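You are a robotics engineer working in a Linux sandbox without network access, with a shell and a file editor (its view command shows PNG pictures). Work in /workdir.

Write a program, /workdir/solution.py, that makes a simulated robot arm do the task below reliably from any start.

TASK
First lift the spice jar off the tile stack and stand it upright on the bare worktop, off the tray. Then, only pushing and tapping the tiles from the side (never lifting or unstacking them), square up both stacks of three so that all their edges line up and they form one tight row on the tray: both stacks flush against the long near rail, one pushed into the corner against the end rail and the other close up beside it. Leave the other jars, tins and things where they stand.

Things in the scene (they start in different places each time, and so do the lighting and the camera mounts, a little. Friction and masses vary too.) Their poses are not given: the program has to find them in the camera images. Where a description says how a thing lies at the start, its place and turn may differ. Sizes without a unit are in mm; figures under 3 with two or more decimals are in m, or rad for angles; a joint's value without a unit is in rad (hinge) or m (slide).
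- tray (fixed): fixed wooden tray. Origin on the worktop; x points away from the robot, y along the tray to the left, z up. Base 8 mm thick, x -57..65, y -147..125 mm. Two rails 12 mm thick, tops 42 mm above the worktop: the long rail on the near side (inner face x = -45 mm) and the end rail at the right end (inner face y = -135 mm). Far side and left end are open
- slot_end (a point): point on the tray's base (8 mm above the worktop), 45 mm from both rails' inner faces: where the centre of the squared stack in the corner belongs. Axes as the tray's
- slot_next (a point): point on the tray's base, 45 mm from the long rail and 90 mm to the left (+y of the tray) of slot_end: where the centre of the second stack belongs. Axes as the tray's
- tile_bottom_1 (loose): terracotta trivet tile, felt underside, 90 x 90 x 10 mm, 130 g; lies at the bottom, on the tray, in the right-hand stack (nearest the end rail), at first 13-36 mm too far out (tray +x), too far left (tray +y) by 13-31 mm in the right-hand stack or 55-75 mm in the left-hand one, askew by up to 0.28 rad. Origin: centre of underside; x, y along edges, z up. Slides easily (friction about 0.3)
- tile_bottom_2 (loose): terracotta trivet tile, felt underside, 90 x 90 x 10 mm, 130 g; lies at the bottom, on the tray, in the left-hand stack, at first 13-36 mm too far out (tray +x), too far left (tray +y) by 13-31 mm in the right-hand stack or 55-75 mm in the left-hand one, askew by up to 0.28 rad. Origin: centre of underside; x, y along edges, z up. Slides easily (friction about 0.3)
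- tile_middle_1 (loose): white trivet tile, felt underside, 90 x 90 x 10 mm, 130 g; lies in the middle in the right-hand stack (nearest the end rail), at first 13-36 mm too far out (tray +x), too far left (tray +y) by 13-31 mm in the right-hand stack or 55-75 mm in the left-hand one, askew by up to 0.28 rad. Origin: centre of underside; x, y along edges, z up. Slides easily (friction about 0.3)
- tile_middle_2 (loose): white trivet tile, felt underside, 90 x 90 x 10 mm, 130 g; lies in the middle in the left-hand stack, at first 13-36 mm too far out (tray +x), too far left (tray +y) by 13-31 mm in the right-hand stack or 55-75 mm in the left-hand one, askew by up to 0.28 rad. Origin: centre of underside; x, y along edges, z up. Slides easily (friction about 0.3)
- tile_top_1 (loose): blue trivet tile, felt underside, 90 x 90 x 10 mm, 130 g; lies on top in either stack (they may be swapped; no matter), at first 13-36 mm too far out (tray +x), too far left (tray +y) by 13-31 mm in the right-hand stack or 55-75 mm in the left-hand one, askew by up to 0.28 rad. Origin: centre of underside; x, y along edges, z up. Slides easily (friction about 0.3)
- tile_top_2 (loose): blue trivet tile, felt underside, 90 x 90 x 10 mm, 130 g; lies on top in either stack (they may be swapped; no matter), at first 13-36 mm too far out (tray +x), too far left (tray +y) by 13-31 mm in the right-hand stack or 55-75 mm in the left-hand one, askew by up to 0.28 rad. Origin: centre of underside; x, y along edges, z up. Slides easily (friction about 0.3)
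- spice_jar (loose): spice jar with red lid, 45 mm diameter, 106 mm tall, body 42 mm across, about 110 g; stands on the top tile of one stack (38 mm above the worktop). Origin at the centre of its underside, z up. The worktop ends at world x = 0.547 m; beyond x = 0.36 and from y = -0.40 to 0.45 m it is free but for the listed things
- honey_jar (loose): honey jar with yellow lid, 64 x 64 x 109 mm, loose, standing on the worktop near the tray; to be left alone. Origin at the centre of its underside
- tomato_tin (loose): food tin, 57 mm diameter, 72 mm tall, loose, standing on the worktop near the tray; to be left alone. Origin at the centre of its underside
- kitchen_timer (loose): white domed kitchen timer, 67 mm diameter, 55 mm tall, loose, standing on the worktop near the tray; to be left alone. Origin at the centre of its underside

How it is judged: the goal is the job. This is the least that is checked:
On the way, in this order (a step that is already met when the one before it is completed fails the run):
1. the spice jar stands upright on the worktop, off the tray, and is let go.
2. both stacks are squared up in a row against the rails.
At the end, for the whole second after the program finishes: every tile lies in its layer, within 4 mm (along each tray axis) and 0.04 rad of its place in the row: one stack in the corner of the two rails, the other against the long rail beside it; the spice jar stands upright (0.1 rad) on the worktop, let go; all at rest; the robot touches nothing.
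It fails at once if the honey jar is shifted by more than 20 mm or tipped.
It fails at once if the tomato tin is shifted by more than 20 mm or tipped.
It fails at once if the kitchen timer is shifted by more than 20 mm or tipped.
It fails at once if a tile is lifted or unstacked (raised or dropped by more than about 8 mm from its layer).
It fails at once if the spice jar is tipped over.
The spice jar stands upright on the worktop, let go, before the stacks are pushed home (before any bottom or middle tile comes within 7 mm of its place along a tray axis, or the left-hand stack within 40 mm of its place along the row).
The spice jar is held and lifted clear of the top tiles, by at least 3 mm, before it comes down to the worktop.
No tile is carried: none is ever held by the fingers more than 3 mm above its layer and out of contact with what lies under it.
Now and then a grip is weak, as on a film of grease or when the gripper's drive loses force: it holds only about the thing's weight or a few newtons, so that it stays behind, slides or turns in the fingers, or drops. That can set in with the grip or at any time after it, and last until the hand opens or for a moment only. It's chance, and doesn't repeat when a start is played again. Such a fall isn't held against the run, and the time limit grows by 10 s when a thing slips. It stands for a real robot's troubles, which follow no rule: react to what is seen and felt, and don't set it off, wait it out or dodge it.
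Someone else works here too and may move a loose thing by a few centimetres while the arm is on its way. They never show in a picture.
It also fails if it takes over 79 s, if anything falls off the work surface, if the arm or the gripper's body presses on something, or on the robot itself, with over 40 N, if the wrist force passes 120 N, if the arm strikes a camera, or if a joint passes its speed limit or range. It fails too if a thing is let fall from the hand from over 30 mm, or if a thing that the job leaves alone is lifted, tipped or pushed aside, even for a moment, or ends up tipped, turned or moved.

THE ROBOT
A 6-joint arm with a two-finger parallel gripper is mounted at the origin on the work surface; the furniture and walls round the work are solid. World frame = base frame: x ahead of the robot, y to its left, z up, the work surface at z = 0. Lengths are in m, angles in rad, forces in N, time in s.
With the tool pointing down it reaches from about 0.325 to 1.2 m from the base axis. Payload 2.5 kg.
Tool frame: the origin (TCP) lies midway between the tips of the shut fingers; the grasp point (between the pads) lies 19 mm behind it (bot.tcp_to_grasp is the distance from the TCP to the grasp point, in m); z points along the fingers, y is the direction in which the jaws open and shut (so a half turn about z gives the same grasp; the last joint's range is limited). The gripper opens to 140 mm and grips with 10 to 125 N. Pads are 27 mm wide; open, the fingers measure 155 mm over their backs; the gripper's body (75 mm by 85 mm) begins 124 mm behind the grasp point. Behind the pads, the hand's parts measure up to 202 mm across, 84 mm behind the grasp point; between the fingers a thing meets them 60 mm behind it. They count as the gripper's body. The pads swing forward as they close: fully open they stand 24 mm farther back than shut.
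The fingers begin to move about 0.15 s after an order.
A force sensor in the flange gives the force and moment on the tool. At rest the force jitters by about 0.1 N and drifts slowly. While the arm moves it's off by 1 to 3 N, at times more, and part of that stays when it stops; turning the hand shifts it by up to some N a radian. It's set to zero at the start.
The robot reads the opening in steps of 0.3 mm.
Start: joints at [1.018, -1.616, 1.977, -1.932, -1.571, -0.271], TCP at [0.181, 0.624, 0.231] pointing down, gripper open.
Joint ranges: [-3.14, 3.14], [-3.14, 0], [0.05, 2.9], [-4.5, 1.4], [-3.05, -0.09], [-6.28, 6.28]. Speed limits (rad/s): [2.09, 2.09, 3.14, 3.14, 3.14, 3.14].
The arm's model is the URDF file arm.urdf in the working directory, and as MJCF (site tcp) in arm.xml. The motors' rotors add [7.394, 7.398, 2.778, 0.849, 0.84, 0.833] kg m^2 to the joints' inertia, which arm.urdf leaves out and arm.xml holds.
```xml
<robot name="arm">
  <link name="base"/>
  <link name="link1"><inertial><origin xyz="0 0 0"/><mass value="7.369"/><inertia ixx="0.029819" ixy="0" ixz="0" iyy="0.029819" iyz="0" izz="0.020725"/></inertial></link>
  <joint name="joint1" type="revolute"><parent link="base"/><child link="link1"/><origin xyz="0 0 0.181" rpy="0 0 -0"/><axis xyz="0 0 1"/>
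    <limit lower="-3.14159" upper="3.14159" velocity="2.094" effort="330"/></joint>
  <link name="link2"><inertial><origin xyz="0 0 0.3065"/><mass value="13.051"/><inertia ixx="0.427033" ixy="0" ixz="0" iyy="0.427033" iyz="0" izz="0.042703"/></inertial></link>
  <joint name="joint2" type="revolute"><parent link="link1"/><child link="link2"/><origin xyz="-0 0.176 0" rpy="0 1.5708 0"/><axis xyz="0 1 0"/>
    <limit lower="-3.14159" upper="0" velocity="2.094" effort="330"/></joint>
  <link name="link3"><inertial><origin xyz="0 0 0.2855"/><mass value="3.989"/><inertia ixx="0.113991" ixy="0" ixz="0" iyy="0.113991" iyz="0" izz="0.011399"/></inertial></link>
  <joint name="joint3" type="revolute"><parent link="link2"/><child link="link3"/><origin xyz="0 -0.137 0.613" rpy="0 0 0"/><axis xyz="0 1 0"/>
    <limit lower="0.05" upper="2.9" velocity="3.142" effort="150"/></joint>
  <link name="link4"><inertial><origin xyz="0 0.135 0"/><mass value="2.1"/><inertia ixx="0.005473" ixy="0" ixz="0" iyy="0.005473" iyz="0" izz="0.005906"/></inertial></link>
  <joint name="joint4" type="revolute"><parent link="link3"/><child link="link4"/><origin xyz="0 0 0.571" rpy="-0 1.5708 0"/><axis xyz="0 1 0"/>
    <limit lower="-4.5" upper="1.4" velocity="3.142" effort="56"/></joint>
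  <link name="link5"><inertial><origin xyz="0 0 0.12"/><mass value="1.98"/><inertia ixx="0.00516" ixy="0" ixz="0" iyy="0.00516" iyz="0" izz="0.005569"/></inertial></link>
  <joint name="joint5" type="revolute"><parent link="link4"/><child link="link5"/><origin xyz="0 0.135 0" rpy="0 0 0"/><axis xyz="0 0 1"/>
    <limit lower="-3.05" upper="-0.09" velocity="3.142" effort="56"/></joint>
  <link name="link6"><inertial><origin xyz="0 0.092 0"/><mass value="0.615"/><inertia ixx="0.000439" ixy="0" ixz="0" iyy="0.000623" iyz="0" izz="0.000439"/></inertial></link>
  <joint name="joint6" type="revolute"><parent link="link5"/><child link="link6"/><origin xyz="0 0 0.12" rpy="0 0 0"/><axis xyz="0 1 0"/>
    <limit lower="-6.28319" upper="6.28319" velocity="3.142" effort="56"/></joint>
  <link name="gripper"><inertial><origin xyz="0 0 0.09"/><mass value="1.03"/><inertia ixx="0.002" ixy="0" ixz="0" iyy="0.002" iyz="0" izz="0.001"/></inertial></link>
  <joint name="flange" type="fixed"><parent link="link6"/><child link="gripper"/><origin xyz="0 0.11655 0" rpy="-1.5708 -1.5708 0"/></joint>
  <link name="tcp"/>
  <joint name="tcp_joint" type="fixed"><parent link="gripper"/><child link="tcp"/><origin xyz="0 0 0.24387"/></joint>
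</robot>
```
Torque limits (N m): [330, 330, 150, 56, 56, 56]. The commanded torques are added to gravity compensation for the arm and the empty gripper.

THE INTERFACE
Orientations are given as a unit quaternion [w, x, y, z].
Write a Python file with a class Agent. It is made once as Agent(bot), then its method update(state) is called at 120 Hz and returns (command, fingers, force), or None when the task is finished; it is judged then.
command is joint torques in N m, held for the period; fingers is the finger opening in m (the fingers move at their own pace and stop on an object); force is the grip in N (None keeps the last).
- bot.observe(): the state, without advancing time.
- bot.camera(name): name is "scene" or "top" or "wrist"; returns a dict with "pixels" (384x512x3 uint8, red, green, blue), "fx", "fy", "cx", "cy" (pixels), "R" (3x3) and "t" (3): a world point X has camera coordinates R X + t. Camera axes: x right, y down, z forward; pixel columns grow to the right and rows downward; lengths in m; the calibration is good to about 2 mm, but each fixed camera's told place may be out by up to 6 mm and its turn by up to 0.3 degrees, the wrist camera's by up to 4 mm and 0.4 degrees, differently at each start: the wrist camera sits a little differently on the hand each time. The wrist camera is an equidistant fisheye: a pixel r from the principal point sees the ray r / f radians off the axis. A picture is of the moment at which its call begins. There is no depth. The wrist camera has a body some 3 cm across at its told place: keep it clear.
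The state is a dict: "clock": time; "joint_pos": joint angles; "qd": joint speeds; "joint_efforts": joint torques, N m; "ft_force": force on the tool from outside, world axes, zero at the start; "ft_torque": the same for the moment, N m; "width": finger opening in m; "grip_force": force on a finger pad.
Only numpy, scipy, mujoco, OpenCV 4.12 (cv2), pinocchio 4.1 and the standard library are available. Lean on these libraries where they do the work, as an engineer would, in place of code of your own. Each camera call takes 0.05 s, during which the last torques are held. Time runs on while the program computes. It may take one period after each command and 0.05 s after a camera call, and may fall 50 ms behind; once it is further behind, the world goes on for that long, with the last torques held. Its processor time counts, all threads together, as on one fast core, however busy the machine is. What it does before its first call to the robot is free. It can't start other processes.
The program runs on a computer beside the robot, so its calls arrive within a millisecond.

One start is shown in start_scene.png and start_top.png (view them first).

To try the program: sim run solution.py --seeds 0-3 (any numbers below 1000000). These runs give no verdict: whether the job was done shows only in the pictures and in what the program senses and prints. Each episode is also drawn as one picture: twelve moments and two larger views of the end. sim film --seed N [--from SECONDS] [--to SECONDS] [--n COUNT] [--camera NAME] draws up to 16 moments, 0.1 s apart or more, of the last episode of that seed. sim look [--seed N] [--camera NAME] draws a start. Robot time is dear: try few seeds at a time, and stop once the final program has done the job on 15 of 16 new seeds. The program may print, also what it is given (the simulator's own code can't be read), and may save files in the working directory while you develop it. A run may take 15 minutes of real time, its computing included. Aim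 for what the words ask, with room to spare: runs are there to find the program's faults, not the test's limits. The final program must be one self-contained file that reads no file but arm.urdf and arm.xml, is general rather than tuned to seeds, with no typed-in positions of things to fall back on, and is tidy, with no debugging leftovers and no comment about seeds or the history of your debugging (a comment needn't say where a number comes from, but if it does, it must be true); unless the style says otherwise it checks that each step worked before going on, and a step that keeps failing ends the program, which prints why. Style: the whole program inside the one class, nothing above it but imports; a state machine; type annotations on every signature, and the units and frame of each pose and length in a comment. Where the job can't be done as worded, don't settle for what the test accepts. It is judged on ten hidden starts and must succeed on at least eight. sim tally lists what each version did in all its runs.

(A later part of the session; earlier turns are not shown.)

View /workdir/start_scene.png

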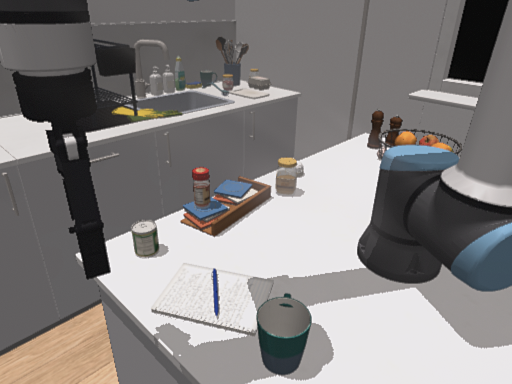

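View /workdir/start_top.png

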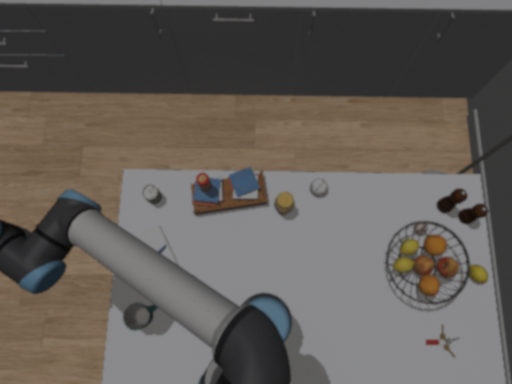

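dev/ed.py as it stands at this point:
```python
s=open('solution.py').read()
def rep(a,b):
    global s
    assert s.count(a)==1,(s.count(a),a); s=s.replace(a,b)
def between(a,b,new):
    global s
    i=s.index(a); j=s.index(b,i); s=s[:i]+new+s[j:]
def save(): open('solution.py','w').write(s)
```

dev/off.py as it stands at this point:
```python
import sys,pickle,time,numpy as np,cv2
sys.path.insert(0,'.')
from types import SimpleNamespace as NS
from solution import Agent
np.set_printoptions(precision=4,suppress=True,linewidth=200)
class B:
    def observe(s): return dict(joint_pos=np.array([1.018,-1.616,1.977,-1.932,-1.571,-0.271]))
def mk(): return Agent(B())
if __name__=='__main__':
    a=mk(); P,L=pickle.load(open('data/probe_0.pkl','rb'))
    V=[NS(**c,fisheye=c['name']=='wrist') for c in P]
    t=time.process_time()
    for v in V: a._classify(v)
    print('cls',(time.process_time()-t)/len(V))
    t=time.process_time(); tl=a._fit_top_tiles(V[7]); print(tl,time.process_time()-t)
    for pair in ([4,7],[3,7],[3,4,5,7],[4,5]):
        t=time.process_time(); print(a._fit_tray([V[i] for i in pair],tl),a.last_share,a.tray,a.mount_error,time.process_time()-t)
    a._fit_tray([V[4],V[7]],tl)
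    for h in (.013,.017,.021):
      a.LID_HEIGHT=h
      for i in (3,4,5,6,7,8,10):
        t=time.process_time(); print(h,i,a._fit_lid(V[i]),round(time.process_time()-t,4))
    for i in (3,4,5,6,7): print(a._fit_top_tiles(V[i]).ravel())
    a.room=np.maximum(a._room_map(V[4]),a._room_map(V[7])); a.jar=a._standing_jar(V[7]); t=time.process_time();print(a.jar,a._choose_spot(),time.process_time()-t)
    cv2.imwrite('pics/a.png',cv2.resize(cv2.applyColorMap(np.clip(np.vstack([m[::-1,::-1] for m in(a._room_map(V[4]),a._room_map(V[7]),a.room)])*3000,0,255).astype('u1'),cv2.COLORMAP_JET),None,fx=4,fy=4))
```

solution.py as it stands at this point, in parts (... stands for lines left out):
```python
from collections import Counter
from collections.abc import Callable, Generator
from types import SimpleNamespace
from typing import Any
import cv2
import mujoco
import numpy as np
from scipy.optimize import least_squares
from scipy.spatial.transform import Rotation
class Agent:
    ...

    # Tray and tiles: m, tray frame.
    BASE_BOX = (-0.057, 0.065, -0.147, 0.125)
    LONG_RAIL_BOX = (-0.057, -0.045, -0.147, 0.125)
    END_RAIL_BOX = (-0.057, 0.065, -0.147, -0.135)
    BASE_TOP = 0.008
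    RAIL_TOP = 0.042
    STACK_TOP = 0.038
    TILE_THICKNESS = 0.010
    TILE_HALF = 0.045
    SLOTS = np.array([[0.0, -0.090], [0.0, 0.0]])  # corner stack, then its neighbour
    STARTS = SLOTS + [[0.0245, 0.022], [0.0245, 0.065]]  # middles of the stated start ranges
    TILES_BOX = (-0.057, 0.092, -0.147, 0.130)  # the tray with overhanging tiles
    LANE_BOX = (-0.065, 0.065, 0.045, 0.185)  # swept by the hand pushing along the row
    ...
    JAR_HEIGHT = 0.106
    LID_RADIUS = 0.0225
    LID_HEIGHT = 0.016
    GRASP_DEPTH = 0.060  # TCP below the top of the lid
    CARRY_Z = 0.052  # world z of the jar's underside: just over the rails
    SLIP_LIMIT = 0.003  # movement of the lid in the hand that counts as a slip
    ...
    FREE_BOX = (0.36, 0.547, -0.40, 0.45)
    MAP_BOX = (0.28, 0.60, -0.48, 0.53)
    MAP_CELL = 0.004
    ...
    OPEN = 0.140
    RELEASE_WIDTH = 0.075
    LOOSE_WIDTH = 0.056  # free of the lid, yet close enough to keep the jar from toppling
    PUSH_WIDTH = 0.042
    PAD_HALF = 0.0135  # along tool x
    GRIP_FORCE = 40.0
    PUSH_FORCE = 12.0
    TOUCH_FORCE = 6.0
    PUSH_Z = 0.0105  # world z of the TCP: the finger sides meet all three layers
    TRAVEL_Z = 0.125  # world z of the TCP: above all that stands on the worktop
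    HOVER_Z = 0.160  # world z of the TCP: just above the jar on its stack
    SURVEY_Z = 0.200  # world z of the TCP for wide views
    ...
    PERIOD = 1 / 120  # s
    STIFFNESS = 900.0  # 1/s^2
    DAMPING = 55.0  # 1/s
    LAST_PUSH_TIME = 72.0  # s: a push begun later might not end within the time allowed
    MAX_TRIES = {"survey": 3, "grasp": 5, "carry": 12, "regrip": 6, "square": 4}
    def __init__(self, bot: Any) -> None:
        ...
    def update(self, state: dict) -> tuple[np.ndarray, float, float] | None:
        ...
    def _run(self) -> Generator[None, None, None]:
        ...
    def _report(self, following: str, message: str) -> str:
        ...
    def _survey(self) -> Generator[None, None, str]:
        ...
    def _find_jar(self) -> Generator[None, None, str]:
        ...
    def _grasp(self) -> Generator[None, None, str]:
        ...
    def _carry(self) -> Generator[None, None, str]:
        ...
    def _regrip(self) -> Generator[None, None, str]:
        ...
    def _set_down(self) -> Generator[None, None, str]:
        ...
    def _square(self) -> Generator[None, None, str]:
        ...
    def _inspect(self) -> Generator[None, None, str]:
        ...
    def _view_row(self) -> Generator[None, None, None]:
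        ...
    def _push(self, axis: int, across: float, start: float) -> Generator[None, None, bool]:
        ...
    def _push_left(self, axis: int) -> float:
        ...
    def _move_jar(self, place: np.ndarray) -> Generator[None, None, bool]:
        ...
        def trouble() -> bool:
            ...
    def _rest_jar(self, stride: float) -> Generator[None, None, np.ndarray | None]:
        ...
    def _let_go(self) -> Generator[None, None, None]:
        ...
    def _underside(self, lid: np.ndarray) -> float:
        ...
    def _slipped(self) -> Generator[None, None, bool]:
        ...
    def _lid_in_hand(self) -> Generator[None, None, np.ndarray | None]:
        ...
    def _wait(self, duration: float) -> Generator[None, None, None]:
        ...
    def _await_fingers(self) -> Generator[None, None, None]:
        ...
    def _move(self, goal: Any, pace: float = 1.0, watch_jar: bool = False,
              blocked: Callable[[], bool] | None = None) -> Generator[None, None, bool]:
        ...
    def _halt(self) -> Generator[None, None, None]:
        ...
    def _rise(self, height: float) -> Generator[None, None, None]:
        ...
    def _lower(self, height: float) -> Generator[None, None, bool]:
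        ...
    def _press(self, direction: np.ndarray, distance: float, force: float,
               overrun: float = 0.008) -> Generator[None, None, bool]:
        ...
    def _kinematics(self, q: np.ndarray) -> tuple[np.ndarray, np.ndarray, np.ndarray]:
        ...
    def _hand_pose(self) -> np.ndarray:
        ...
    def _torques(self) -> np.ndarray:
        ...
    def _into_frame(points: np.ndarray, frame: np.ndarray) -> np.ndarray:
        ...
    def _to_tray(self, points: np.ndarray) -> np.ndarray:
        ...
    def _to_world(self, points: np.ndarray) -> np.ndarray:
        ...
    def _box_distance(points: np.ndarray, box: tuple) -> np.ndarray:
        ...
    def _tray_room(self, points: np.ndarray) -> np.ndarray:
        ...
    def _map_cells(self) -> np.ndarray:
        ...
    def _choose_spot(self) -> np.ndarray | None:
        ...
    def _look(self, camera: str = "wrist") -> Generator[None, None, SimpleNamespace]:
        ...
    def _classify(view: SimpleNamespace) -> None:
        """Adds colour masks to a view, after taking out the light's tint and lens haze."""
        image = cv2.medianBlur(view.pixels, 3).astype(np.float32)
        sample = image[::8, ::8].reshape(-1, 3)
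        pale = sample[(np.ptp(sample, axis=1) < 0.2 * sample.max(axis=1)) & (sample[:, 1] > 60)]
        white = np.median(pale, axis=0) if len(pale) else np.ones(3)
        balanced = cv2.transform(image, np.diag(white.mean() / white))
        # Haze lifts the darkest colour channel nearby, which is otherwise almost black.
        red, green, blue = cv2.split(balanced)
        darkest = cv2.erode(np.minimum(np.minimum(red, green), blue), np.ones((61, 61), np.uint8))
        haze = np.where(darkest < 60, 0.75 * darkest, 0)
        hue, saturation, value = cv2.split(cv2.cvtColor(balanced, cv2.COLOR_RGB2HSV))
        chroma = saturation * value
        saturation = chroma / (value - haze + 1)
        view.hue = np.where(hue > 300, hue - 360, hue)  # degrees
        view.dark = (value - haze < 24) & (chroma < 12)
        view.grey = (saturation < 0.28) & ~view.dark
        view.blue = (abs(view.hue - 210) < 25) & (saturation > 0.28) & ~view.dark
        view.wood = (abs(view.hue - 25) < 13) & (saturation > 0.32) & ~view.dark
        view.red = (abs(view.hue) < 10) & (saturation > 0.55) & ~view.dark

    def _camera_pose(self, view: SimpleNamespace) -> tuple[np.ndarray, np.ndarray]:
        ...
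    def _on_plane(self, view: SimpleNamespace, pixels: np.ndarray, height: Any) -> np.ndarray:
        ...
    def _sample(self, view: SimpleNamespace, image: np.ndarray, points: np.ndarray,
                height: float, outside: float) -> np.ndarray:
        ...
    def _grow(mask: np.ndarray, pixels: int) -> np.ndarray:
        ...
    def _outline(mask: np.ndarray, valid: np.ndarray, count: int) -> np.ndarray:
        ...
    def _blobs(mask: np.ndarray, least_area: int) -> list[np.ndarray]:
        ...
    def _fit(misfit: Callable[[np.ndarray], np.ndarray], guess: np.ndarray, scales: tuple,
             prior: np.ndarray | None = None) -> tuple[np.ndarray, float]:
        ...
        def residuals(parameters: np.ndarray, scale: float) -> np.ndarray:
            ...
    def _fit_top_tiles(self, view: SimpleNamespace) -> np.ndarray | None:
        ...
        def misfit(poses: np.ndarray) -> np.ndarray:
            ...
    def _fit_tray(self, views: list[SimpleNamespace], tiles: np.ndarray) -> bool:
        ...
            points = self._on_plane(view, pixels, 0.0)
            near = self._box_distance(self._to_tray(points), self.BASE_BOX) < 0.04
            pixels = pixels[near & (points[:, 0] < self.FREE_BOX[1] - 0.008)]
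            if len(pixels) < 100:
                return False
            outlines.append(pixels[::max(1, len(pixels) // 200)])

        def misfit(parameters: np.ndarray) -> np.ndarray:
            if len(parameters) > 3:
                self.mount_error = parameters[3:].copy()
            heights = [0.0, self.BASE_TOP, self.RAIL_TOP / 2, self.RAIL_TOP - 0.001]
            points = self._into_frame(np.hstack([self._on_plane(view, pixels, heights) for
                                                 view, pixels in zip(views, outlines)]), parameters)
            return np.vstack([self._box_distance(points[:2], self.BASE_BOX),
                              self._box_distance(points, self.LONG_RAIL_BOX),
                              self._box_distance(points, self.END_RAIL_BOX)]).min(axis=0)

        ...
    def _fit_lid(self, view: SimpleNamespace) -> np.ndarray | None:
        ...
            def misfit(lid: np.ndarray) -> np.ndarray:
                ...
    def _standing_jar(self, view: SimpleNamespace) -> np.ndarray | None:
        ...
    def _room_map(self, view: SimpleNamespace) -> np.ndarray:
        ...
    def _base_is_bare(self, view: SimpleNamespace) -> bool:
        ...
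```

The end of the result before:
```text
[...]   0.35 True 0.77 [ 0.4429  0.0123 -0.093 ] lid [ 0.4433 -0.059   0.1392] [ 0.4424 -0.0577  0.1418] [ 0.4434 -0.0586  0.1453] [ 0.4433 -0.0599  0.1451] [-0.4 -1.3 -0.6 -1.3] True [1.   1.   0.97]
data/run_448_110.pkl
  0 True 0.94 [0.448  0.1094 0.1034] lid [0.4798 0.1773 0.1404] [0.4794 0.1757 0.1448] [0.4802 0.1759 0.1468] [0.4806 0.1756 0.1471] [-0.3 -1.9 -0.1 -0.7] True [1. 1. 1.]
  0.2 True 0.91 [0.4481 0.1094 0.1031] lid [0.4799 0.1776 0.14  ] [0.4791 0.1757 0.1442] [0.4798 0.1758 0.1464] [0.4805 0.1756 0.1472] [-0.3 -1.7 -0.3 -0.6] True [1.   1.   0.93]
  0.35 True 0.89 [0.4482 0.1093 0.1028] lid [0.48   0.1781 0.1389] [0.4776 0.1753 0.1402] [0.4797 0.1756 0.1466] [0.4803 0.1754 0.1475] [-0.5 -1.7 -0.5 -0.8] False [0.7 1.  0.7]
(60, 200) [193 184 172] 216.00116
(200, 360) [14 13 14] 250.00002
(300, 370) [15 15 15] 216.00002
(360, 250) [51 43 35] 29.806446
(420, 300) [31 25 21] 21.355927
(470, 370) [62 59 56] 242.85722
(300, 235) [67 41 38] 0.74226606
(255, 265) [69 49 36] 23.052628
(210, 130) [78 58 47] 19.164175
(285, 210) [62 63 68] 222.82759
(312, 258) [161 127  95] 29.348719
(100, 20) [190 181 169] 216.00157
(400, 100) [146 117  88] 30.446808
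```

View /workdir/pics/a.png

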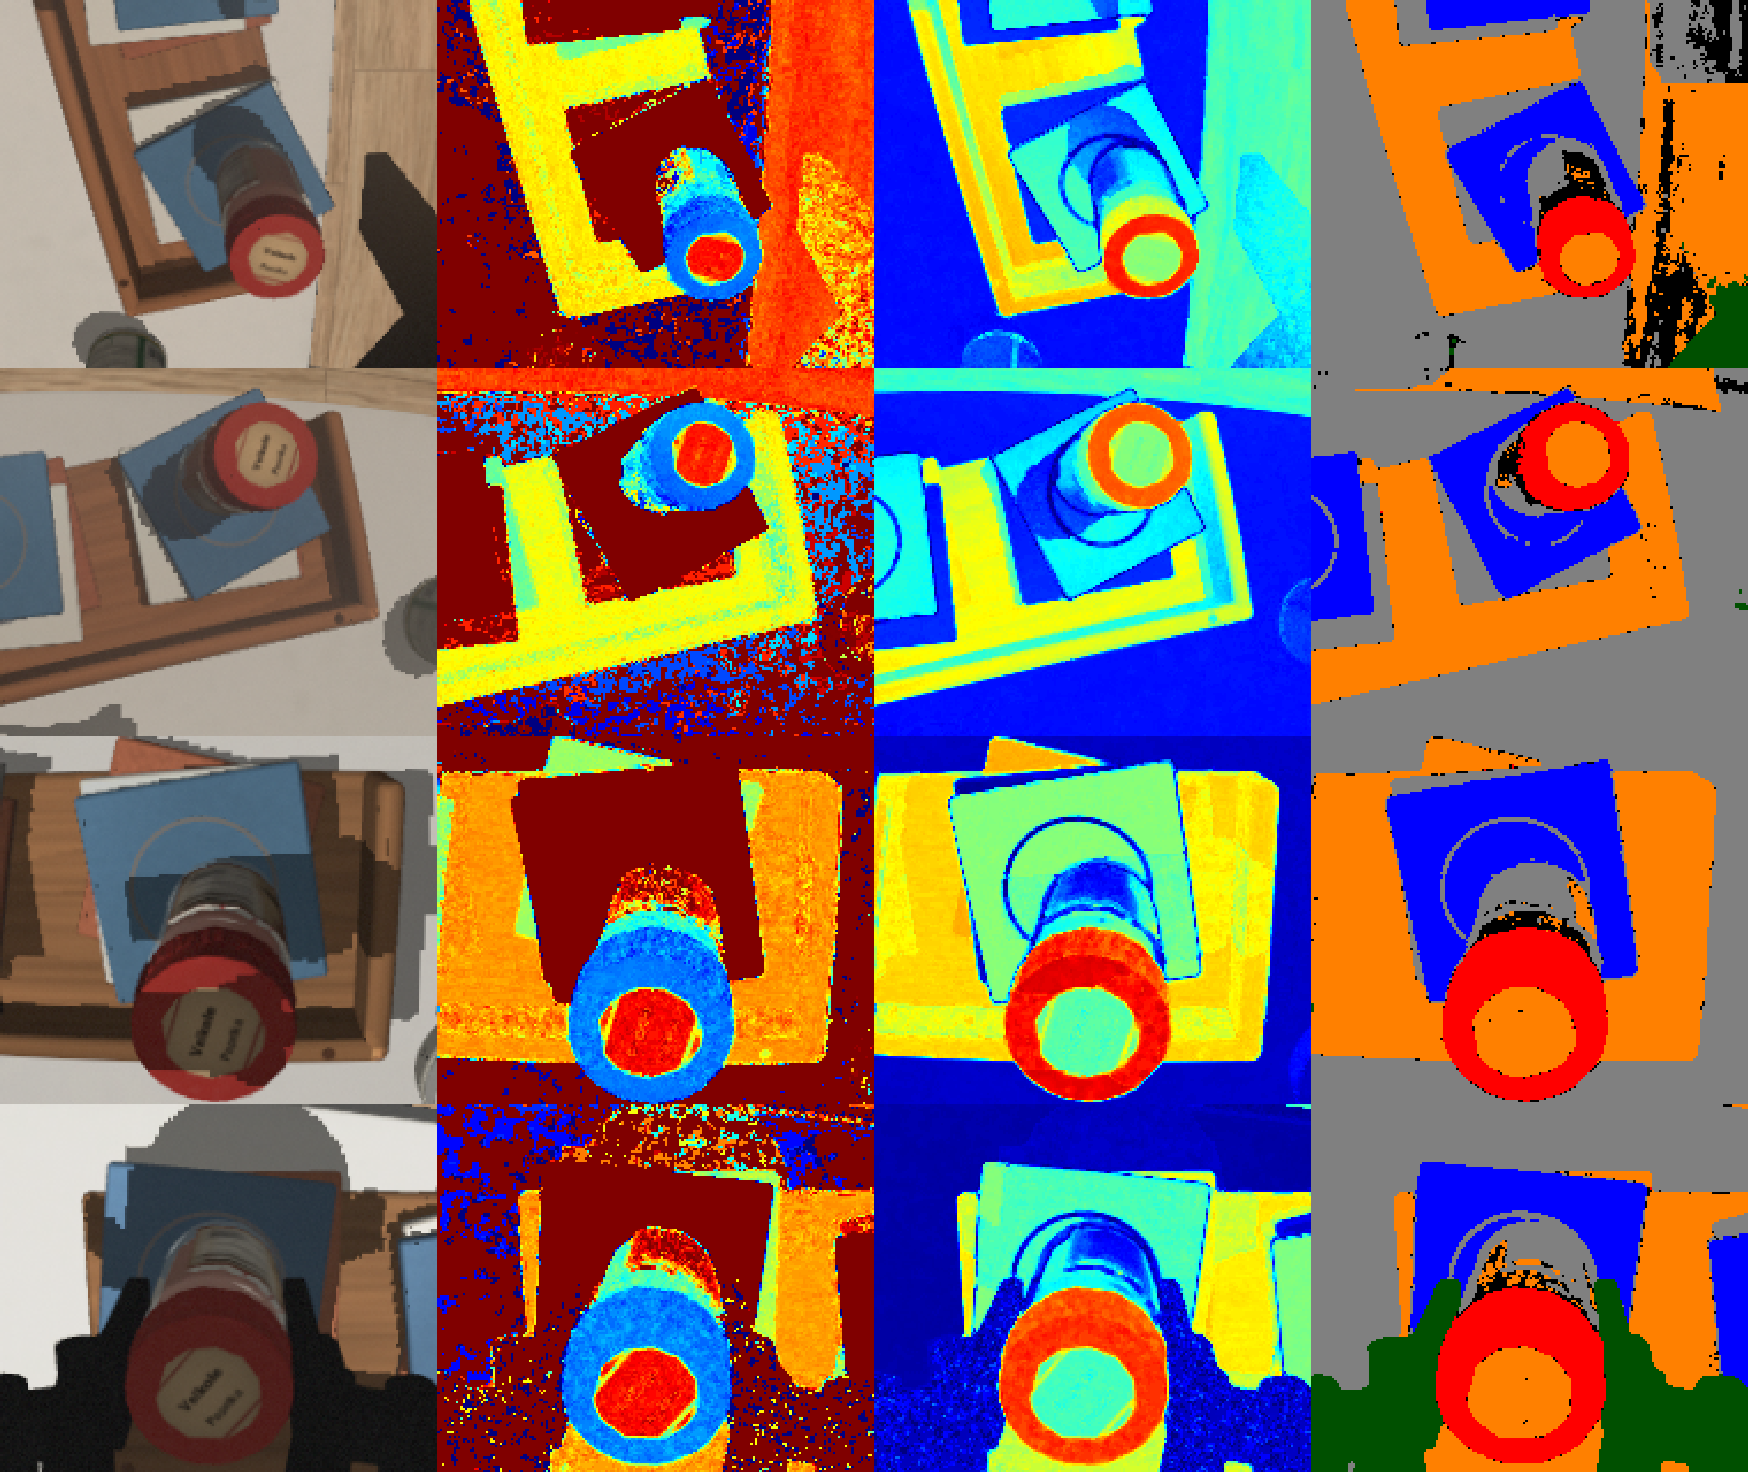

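```bash
cd /workdir; python - <<'E'
import sys; sys.path.insert(0,'dev')
from ed import *
rep("(saturation > 0.55)","(saturation > 0.50)")
rep("            heights = [0.0, self.BASE_TOP, self.RAIL_TOP / 2, self.RAIL_TOP - 0.001]\n","")
rep("""        def misfit(parameters: np.ndarray) -> np.ndarray:
            if len""","""        heights = [0.0, self.BASE_TOP, self.RAIL_TOP / 2, self.RAIL_TOP - self.RAIL_ROUNDING]

        def misfit(parameters: np.ndarray) -> np.ndarray:
            if len""")
rep("    STACK_TOP =","    RAIL_ROUNDING = 0.004  # how far below their tops the rails reach full width\n    STACK_TOP =")
save()
E
cat > dev/o4.py <<'E'
import sys,glob; sys.path.insert(0,'dev')
from off import *
for f in sorted(glob.glob('data/run*')):
  D=pickle.load(open(f,'rb')); V=[NS(**v) for v in D['V'][:6]+D['V'][-1:]]; [Agent._classify(v) for v in V]; print(f)
  for r in (.001,.004,.007):
    a=mk(); a.RAIL_ROUNDING=r; a._fit_tray(V[1:3],a._fit_top_tiles(V[2])); t=a._fit_top_tiles(V[-1])
    print(' ',r,a.tray,a.mount_error,'%.2f'%a.last_share,a._fit_lid(V[2]),a._fit_lid(V[4]),(a._to_tray(t[:,:2])-a.SLOTS).ravel().round(4)*1e3)
E
OMP_NUM_THREADS=1 python dev/o4.py; cat solution.py dev/tail.py > dev/logged.py; sim run dev/logged.py --seeds 1,8,17 | grep -v "press True"
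```

```text
data/run_435_19.pkl
  0.001 [0.4352 0.0199 0.235 ] [ 0.0009  0.0016 -0.0015 -0.0013  0.0007  0.    ] 0.78 [ 0.4891 -0.03    0.1405] [ 0.4905 -0.0363  0.1444] [30.2 25.2 34.5 78.2]
  0.004 [0.4378 0.0246 0.2351] [ 0.0029 -0.0018 -0.0015  0.0029  0.0028  0.0006] 0.95 [ 0.4936 -0.0328  0.1398] [ 0.4932 -0.0318  0.1429] [30.7 17.3 35.  70.2]
  0.007 [0.4376 0.0242 0.2354] [ 0.003  -0.0021  0.0005  0.0033  0.0027  0.0006] 0.94 [ 0.4935 -0.0327  0.1378] [ 0.4932 -0.0319  0.1408] [30.9 17.9 35.  70.5]
data/run_437_127.pkl
  0.001 [ 0.4369  0.1271 -0.0725] [-0.0006 -0.0019 -0.0046  0.0024 -0.      0.0002] 0.85 [0.444  0.0507 0.145 ] [0.444  0.0512 0.1446] [-0.5 -0.5 -0.6  0.4]
  0.004 [ 0.4367  0.1268 -0.0724] [-0.0006 -0.0023 -0.0024  0.0028 -0.0001  0.0002] 0.86 [0.444  0.0507 0.1428] [0.4439 0.0512 0.1423] [-0.   1.1  0.   0.7]
  0.007 [ 0.4363  0.1265 -0.0723] [-0.0008 -0.0025 -0.0005  0.0033 -0.0001  0.0002] 0.85 [0.4439 0.0509 0.1409] [0.4438 0.0514 0.1404] [0.3 2.6 0.9 1.2]
data/run_443_12.pkl
  0.001 [ 0.4429  0.0124 -0.0915] [ 0.0007 -0.002  -0.0033  0.0022  0.0013  0.0003] 0.77 [ 0.4437 -0.0581  0.1422] [ 0.444  -0.0588  0.1463] [-0.3 -1.2 -0.3 -1.2]
  0.004 [ 0.4426  0.0119 -0.0914] [ 0.0008 -0.0023 -0.0018  0.0023  0.0012  0.0003] 0.77 [ 0.4437 -0.0581  0.1407] [ 0.444  -0.0588  0.1448] [ 0.2  0.1  0.3 -0.7]
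  0.007 [ 0.4423  0.0115 -0.0913] [ 0.0008 -0.0027 -0.0003  0.0024  0.0011  0.0002] 0.77 [ 0.4437 -0.0581  0.1391] [ 0.444  -0.0588  0.1432] [ 0.6  1.5  0.8 -0.2]
data/run_448_110.pkl
  0.001 [0.448  0.1094 0.1033] [ 0.0012 -0.0004 -0.0029  0.0012  0.0014  0.0003] 0.95 [0.4798 0.1769 0.1415] [0.4803 0.1759 0.147 ] [-0.2 -2.  -0.1 -0.7]
  0.004 [0.4479 0.109  0.1033] [ 0.0012 -0.0008 -0.001   0.0015  0.0013  0.0003] 0.95 [0.4798 0.1769 0.1396] [0.4803 0.1758 0.1451] [ 0.3 -0.5  0.4 -0.3]
  0.007 [0.4478 0.1086 0.1036] [ 0.0013 -0.0012  0.0007  0.0018  0.0012  0.0003] 0.94 [0.4798 0.1768 0.1378] [0.4803 0.1757 0.1432] [0.7 0.9 0.8 0.1]
seed 1: ran (73.79 s, 0.06 s of it while the program computed)
  peaks (forces smoothed over 0.04 s; joint_speed as a share of its limit): {'wrist_N': 12.58, 'joint_speed': 0.71}
  printed:
      tray [0.4378 0.0245 0.2352] mount [ 0.0029 -0.0018 -0.0017  0.0029  0.0028  0.0006] share 0.94
      4.1 s: tray and jar found -> find_jar
      5.0 jar [ 0.4939 -0.0322  0.038 ] lid [ 0.493  -0.0323  0.1412]
      spot [ 0.492 -0.188] [ 0.0031 -0.2193] room 0.048
      6.2 jar [ 0.4937 -0.0319  0.038 ] lid [ 0.4937 -0.0319  0.1442]
      7.17 inhand [ 0.0004 -0.0002 -0.0607] w 0.0434 g 39.6
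      setdown True exp 0.0502 got 0.0510
      12.4 jar [ 0.492  -0.1876  0.    ] lid [ 0.4894 -0.1879  0.0976]
     12.4 s: the jar stands upright on the worktop -> square
      18.7 push [ 0.     -0.068   0.1295] True miss -0.0004
      23.7 push [0.    0.065 0.132] True miss 0.0000
      29.4 push [1.    0.002 0.143] True miss 0.0008
      34.0 push [0.    0.    0.065] True miss -0.0002
      37.8 push [ 0.    -0.09   0.065] True miss -0.0005
      bare [1.     1.     0.4333]
     38.6 s: a lower tile stands out -> square
      43.8 push [ 0.     -0.0818  0.113 ] True miss -0.0005
      48.4 push [0.     0.0082 0.1126] True miss -0.0002
      53.2 push [1.     0.002  0.0862] True miss 0.0007
      57.8 push [0.    0.    0.065] True miss -0.0002
      61.5 push [ 0.    -0.09   0.065] True miss -0.0005
      bare [1.     1.     0.5333]
     62.4 s: a lower tile stands out -> square
      67.6 push [ 0.     -0.0818  0.113 ] True miss -0.0004
      72.2 push [0.     0.0082 0.1136] True miss -0.0002
     72.2 s: no time is left to square the row -> give_up
    Stopped: the job is not done.
    data/run_438_25.pkl
seed 8: ran (39.72 s, 0.06 s of it while the program computed)
  peaks (forces smoothed over 0.04 s; joint_speed as a share of its limit): {'wrist_N': 12.18, 'joint_speed': 0.74}
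  printed:
      tray [0.4206 0.1915 0.1728] mount [ 0.0009 -0.0013 -0.001   0.0019  0.0008  0.0002] share 0.91
      3.6 s: tray and jar found -> find_jar
      4.4 jar [0.4663 0.1278 0.038 ] lid [0.4658 0.1278 0.1427]
      spot [ 0.476 -0.06 ] [ 0.0113 -0.2573] room 0.065
      5.7 jar [0.4662 0.1285 0.038 ] lid [0.466  0.1284 0.1435]
      6.62 inhand [ 0.0005 -0.0009 -0.0608] w 0.0434 g 39.7
      setdown True exp 0.0512 got 0.0508
      11.9 jar [ 0.4761 -0.0595  0.    ] lid [ 0.4742 -0.0596  0.0996]
     11.9 s: the jar stands upright on the worktop -> square
      18.3 push [ 0.     -0.068   0.1308] True miss 0.0005
      23.2 push [0.    0.065 0.127] True miss 0.0001
      29.0 push [1.    0.002 0.143] True miss 0.0007
      33.5 push [0.    0.    0.065] True miss 0.0003
      37.2 push [ 0.    -0.09   0.065] True miss 0.0006
      bare [1. 1. 1.]
     38.1 s: top tiles within 0.7 mm and 0.003 rad -> finish
    Done.
    data/run_421_192.pkl
seed 17: ran (43.38 s, 0.05 s of it while the program computed)
  peaks (forces smoothed over 0.04 s; joint_speed as a share of its limit): {'wrist_N': 12.29, 'joint_speed': 0.7}
  printed:
      tray [ 0.4582 -0.0005  0.0247] mount [ 0.0005  0.0009  0.0006 -0.0007  0.0002 -0.    ] share 0.93
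      4.3 s: tray and jar found -> find_jar
      5.2 jar [0.4996 0.0695 0.038 ] lid [0.4994 0.0696 0.1435]
      spot [ 0.476 -0.228] [ 0.0121 -0.2279] room 0.064
      6.4 jar [0.4994 0.0699 0.038 ] lid [0.5002 0.0698 0.1455]
      7.38 inhand [ 0.0009 -0.0009 -0.0617] w 0.0434 g 39.7
      7.87 inhand [ 0.0009 -0.0008 -0.0582] w 0.0434 g 42.6
      7.9 s: the jar does not rise with the hand -> regrip
      setdown True exp 0.0100 got 0.0086
      9.78 inhand [-0.0002 -0.0008 -0.0596] w 0.0434 g 39.7
      setdown True exp 0.0505 got 0.0499
      15.6 jar [ 0.4752 -0.2274  0.    ] lid [ 0.4742 -0.2273  0.1027]
     15.6 s: the jar stands upright on the worktop -> square
      21.9 push [ 0.     -0.068   0.1295] True miss 0.0006
      26.9 push [0.     0.065  0.1314] True miss -0.0000
      32.7 push [1.    0.002 0.143] True miss 0.0009
      37.2 push [0.    0.    0.065] True miss 0.0003
      40.9 push [ 0.    -0.09   0.065] True miss 0.0006
      bare [1. 1. 1.]
     41.8 s: top tiles within 0.3 mm and 0.004 rad -> finish
    Done.
    data/run_458_0.pkl
seed 1 drawn, picture: /workdir/pics/film_9_1.png
seed 8 drawn, picture: /workdir/pics/film_9_8.png
seed 17 drawn, picture: /workdir/pics/film_9_17.png
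3 run
```

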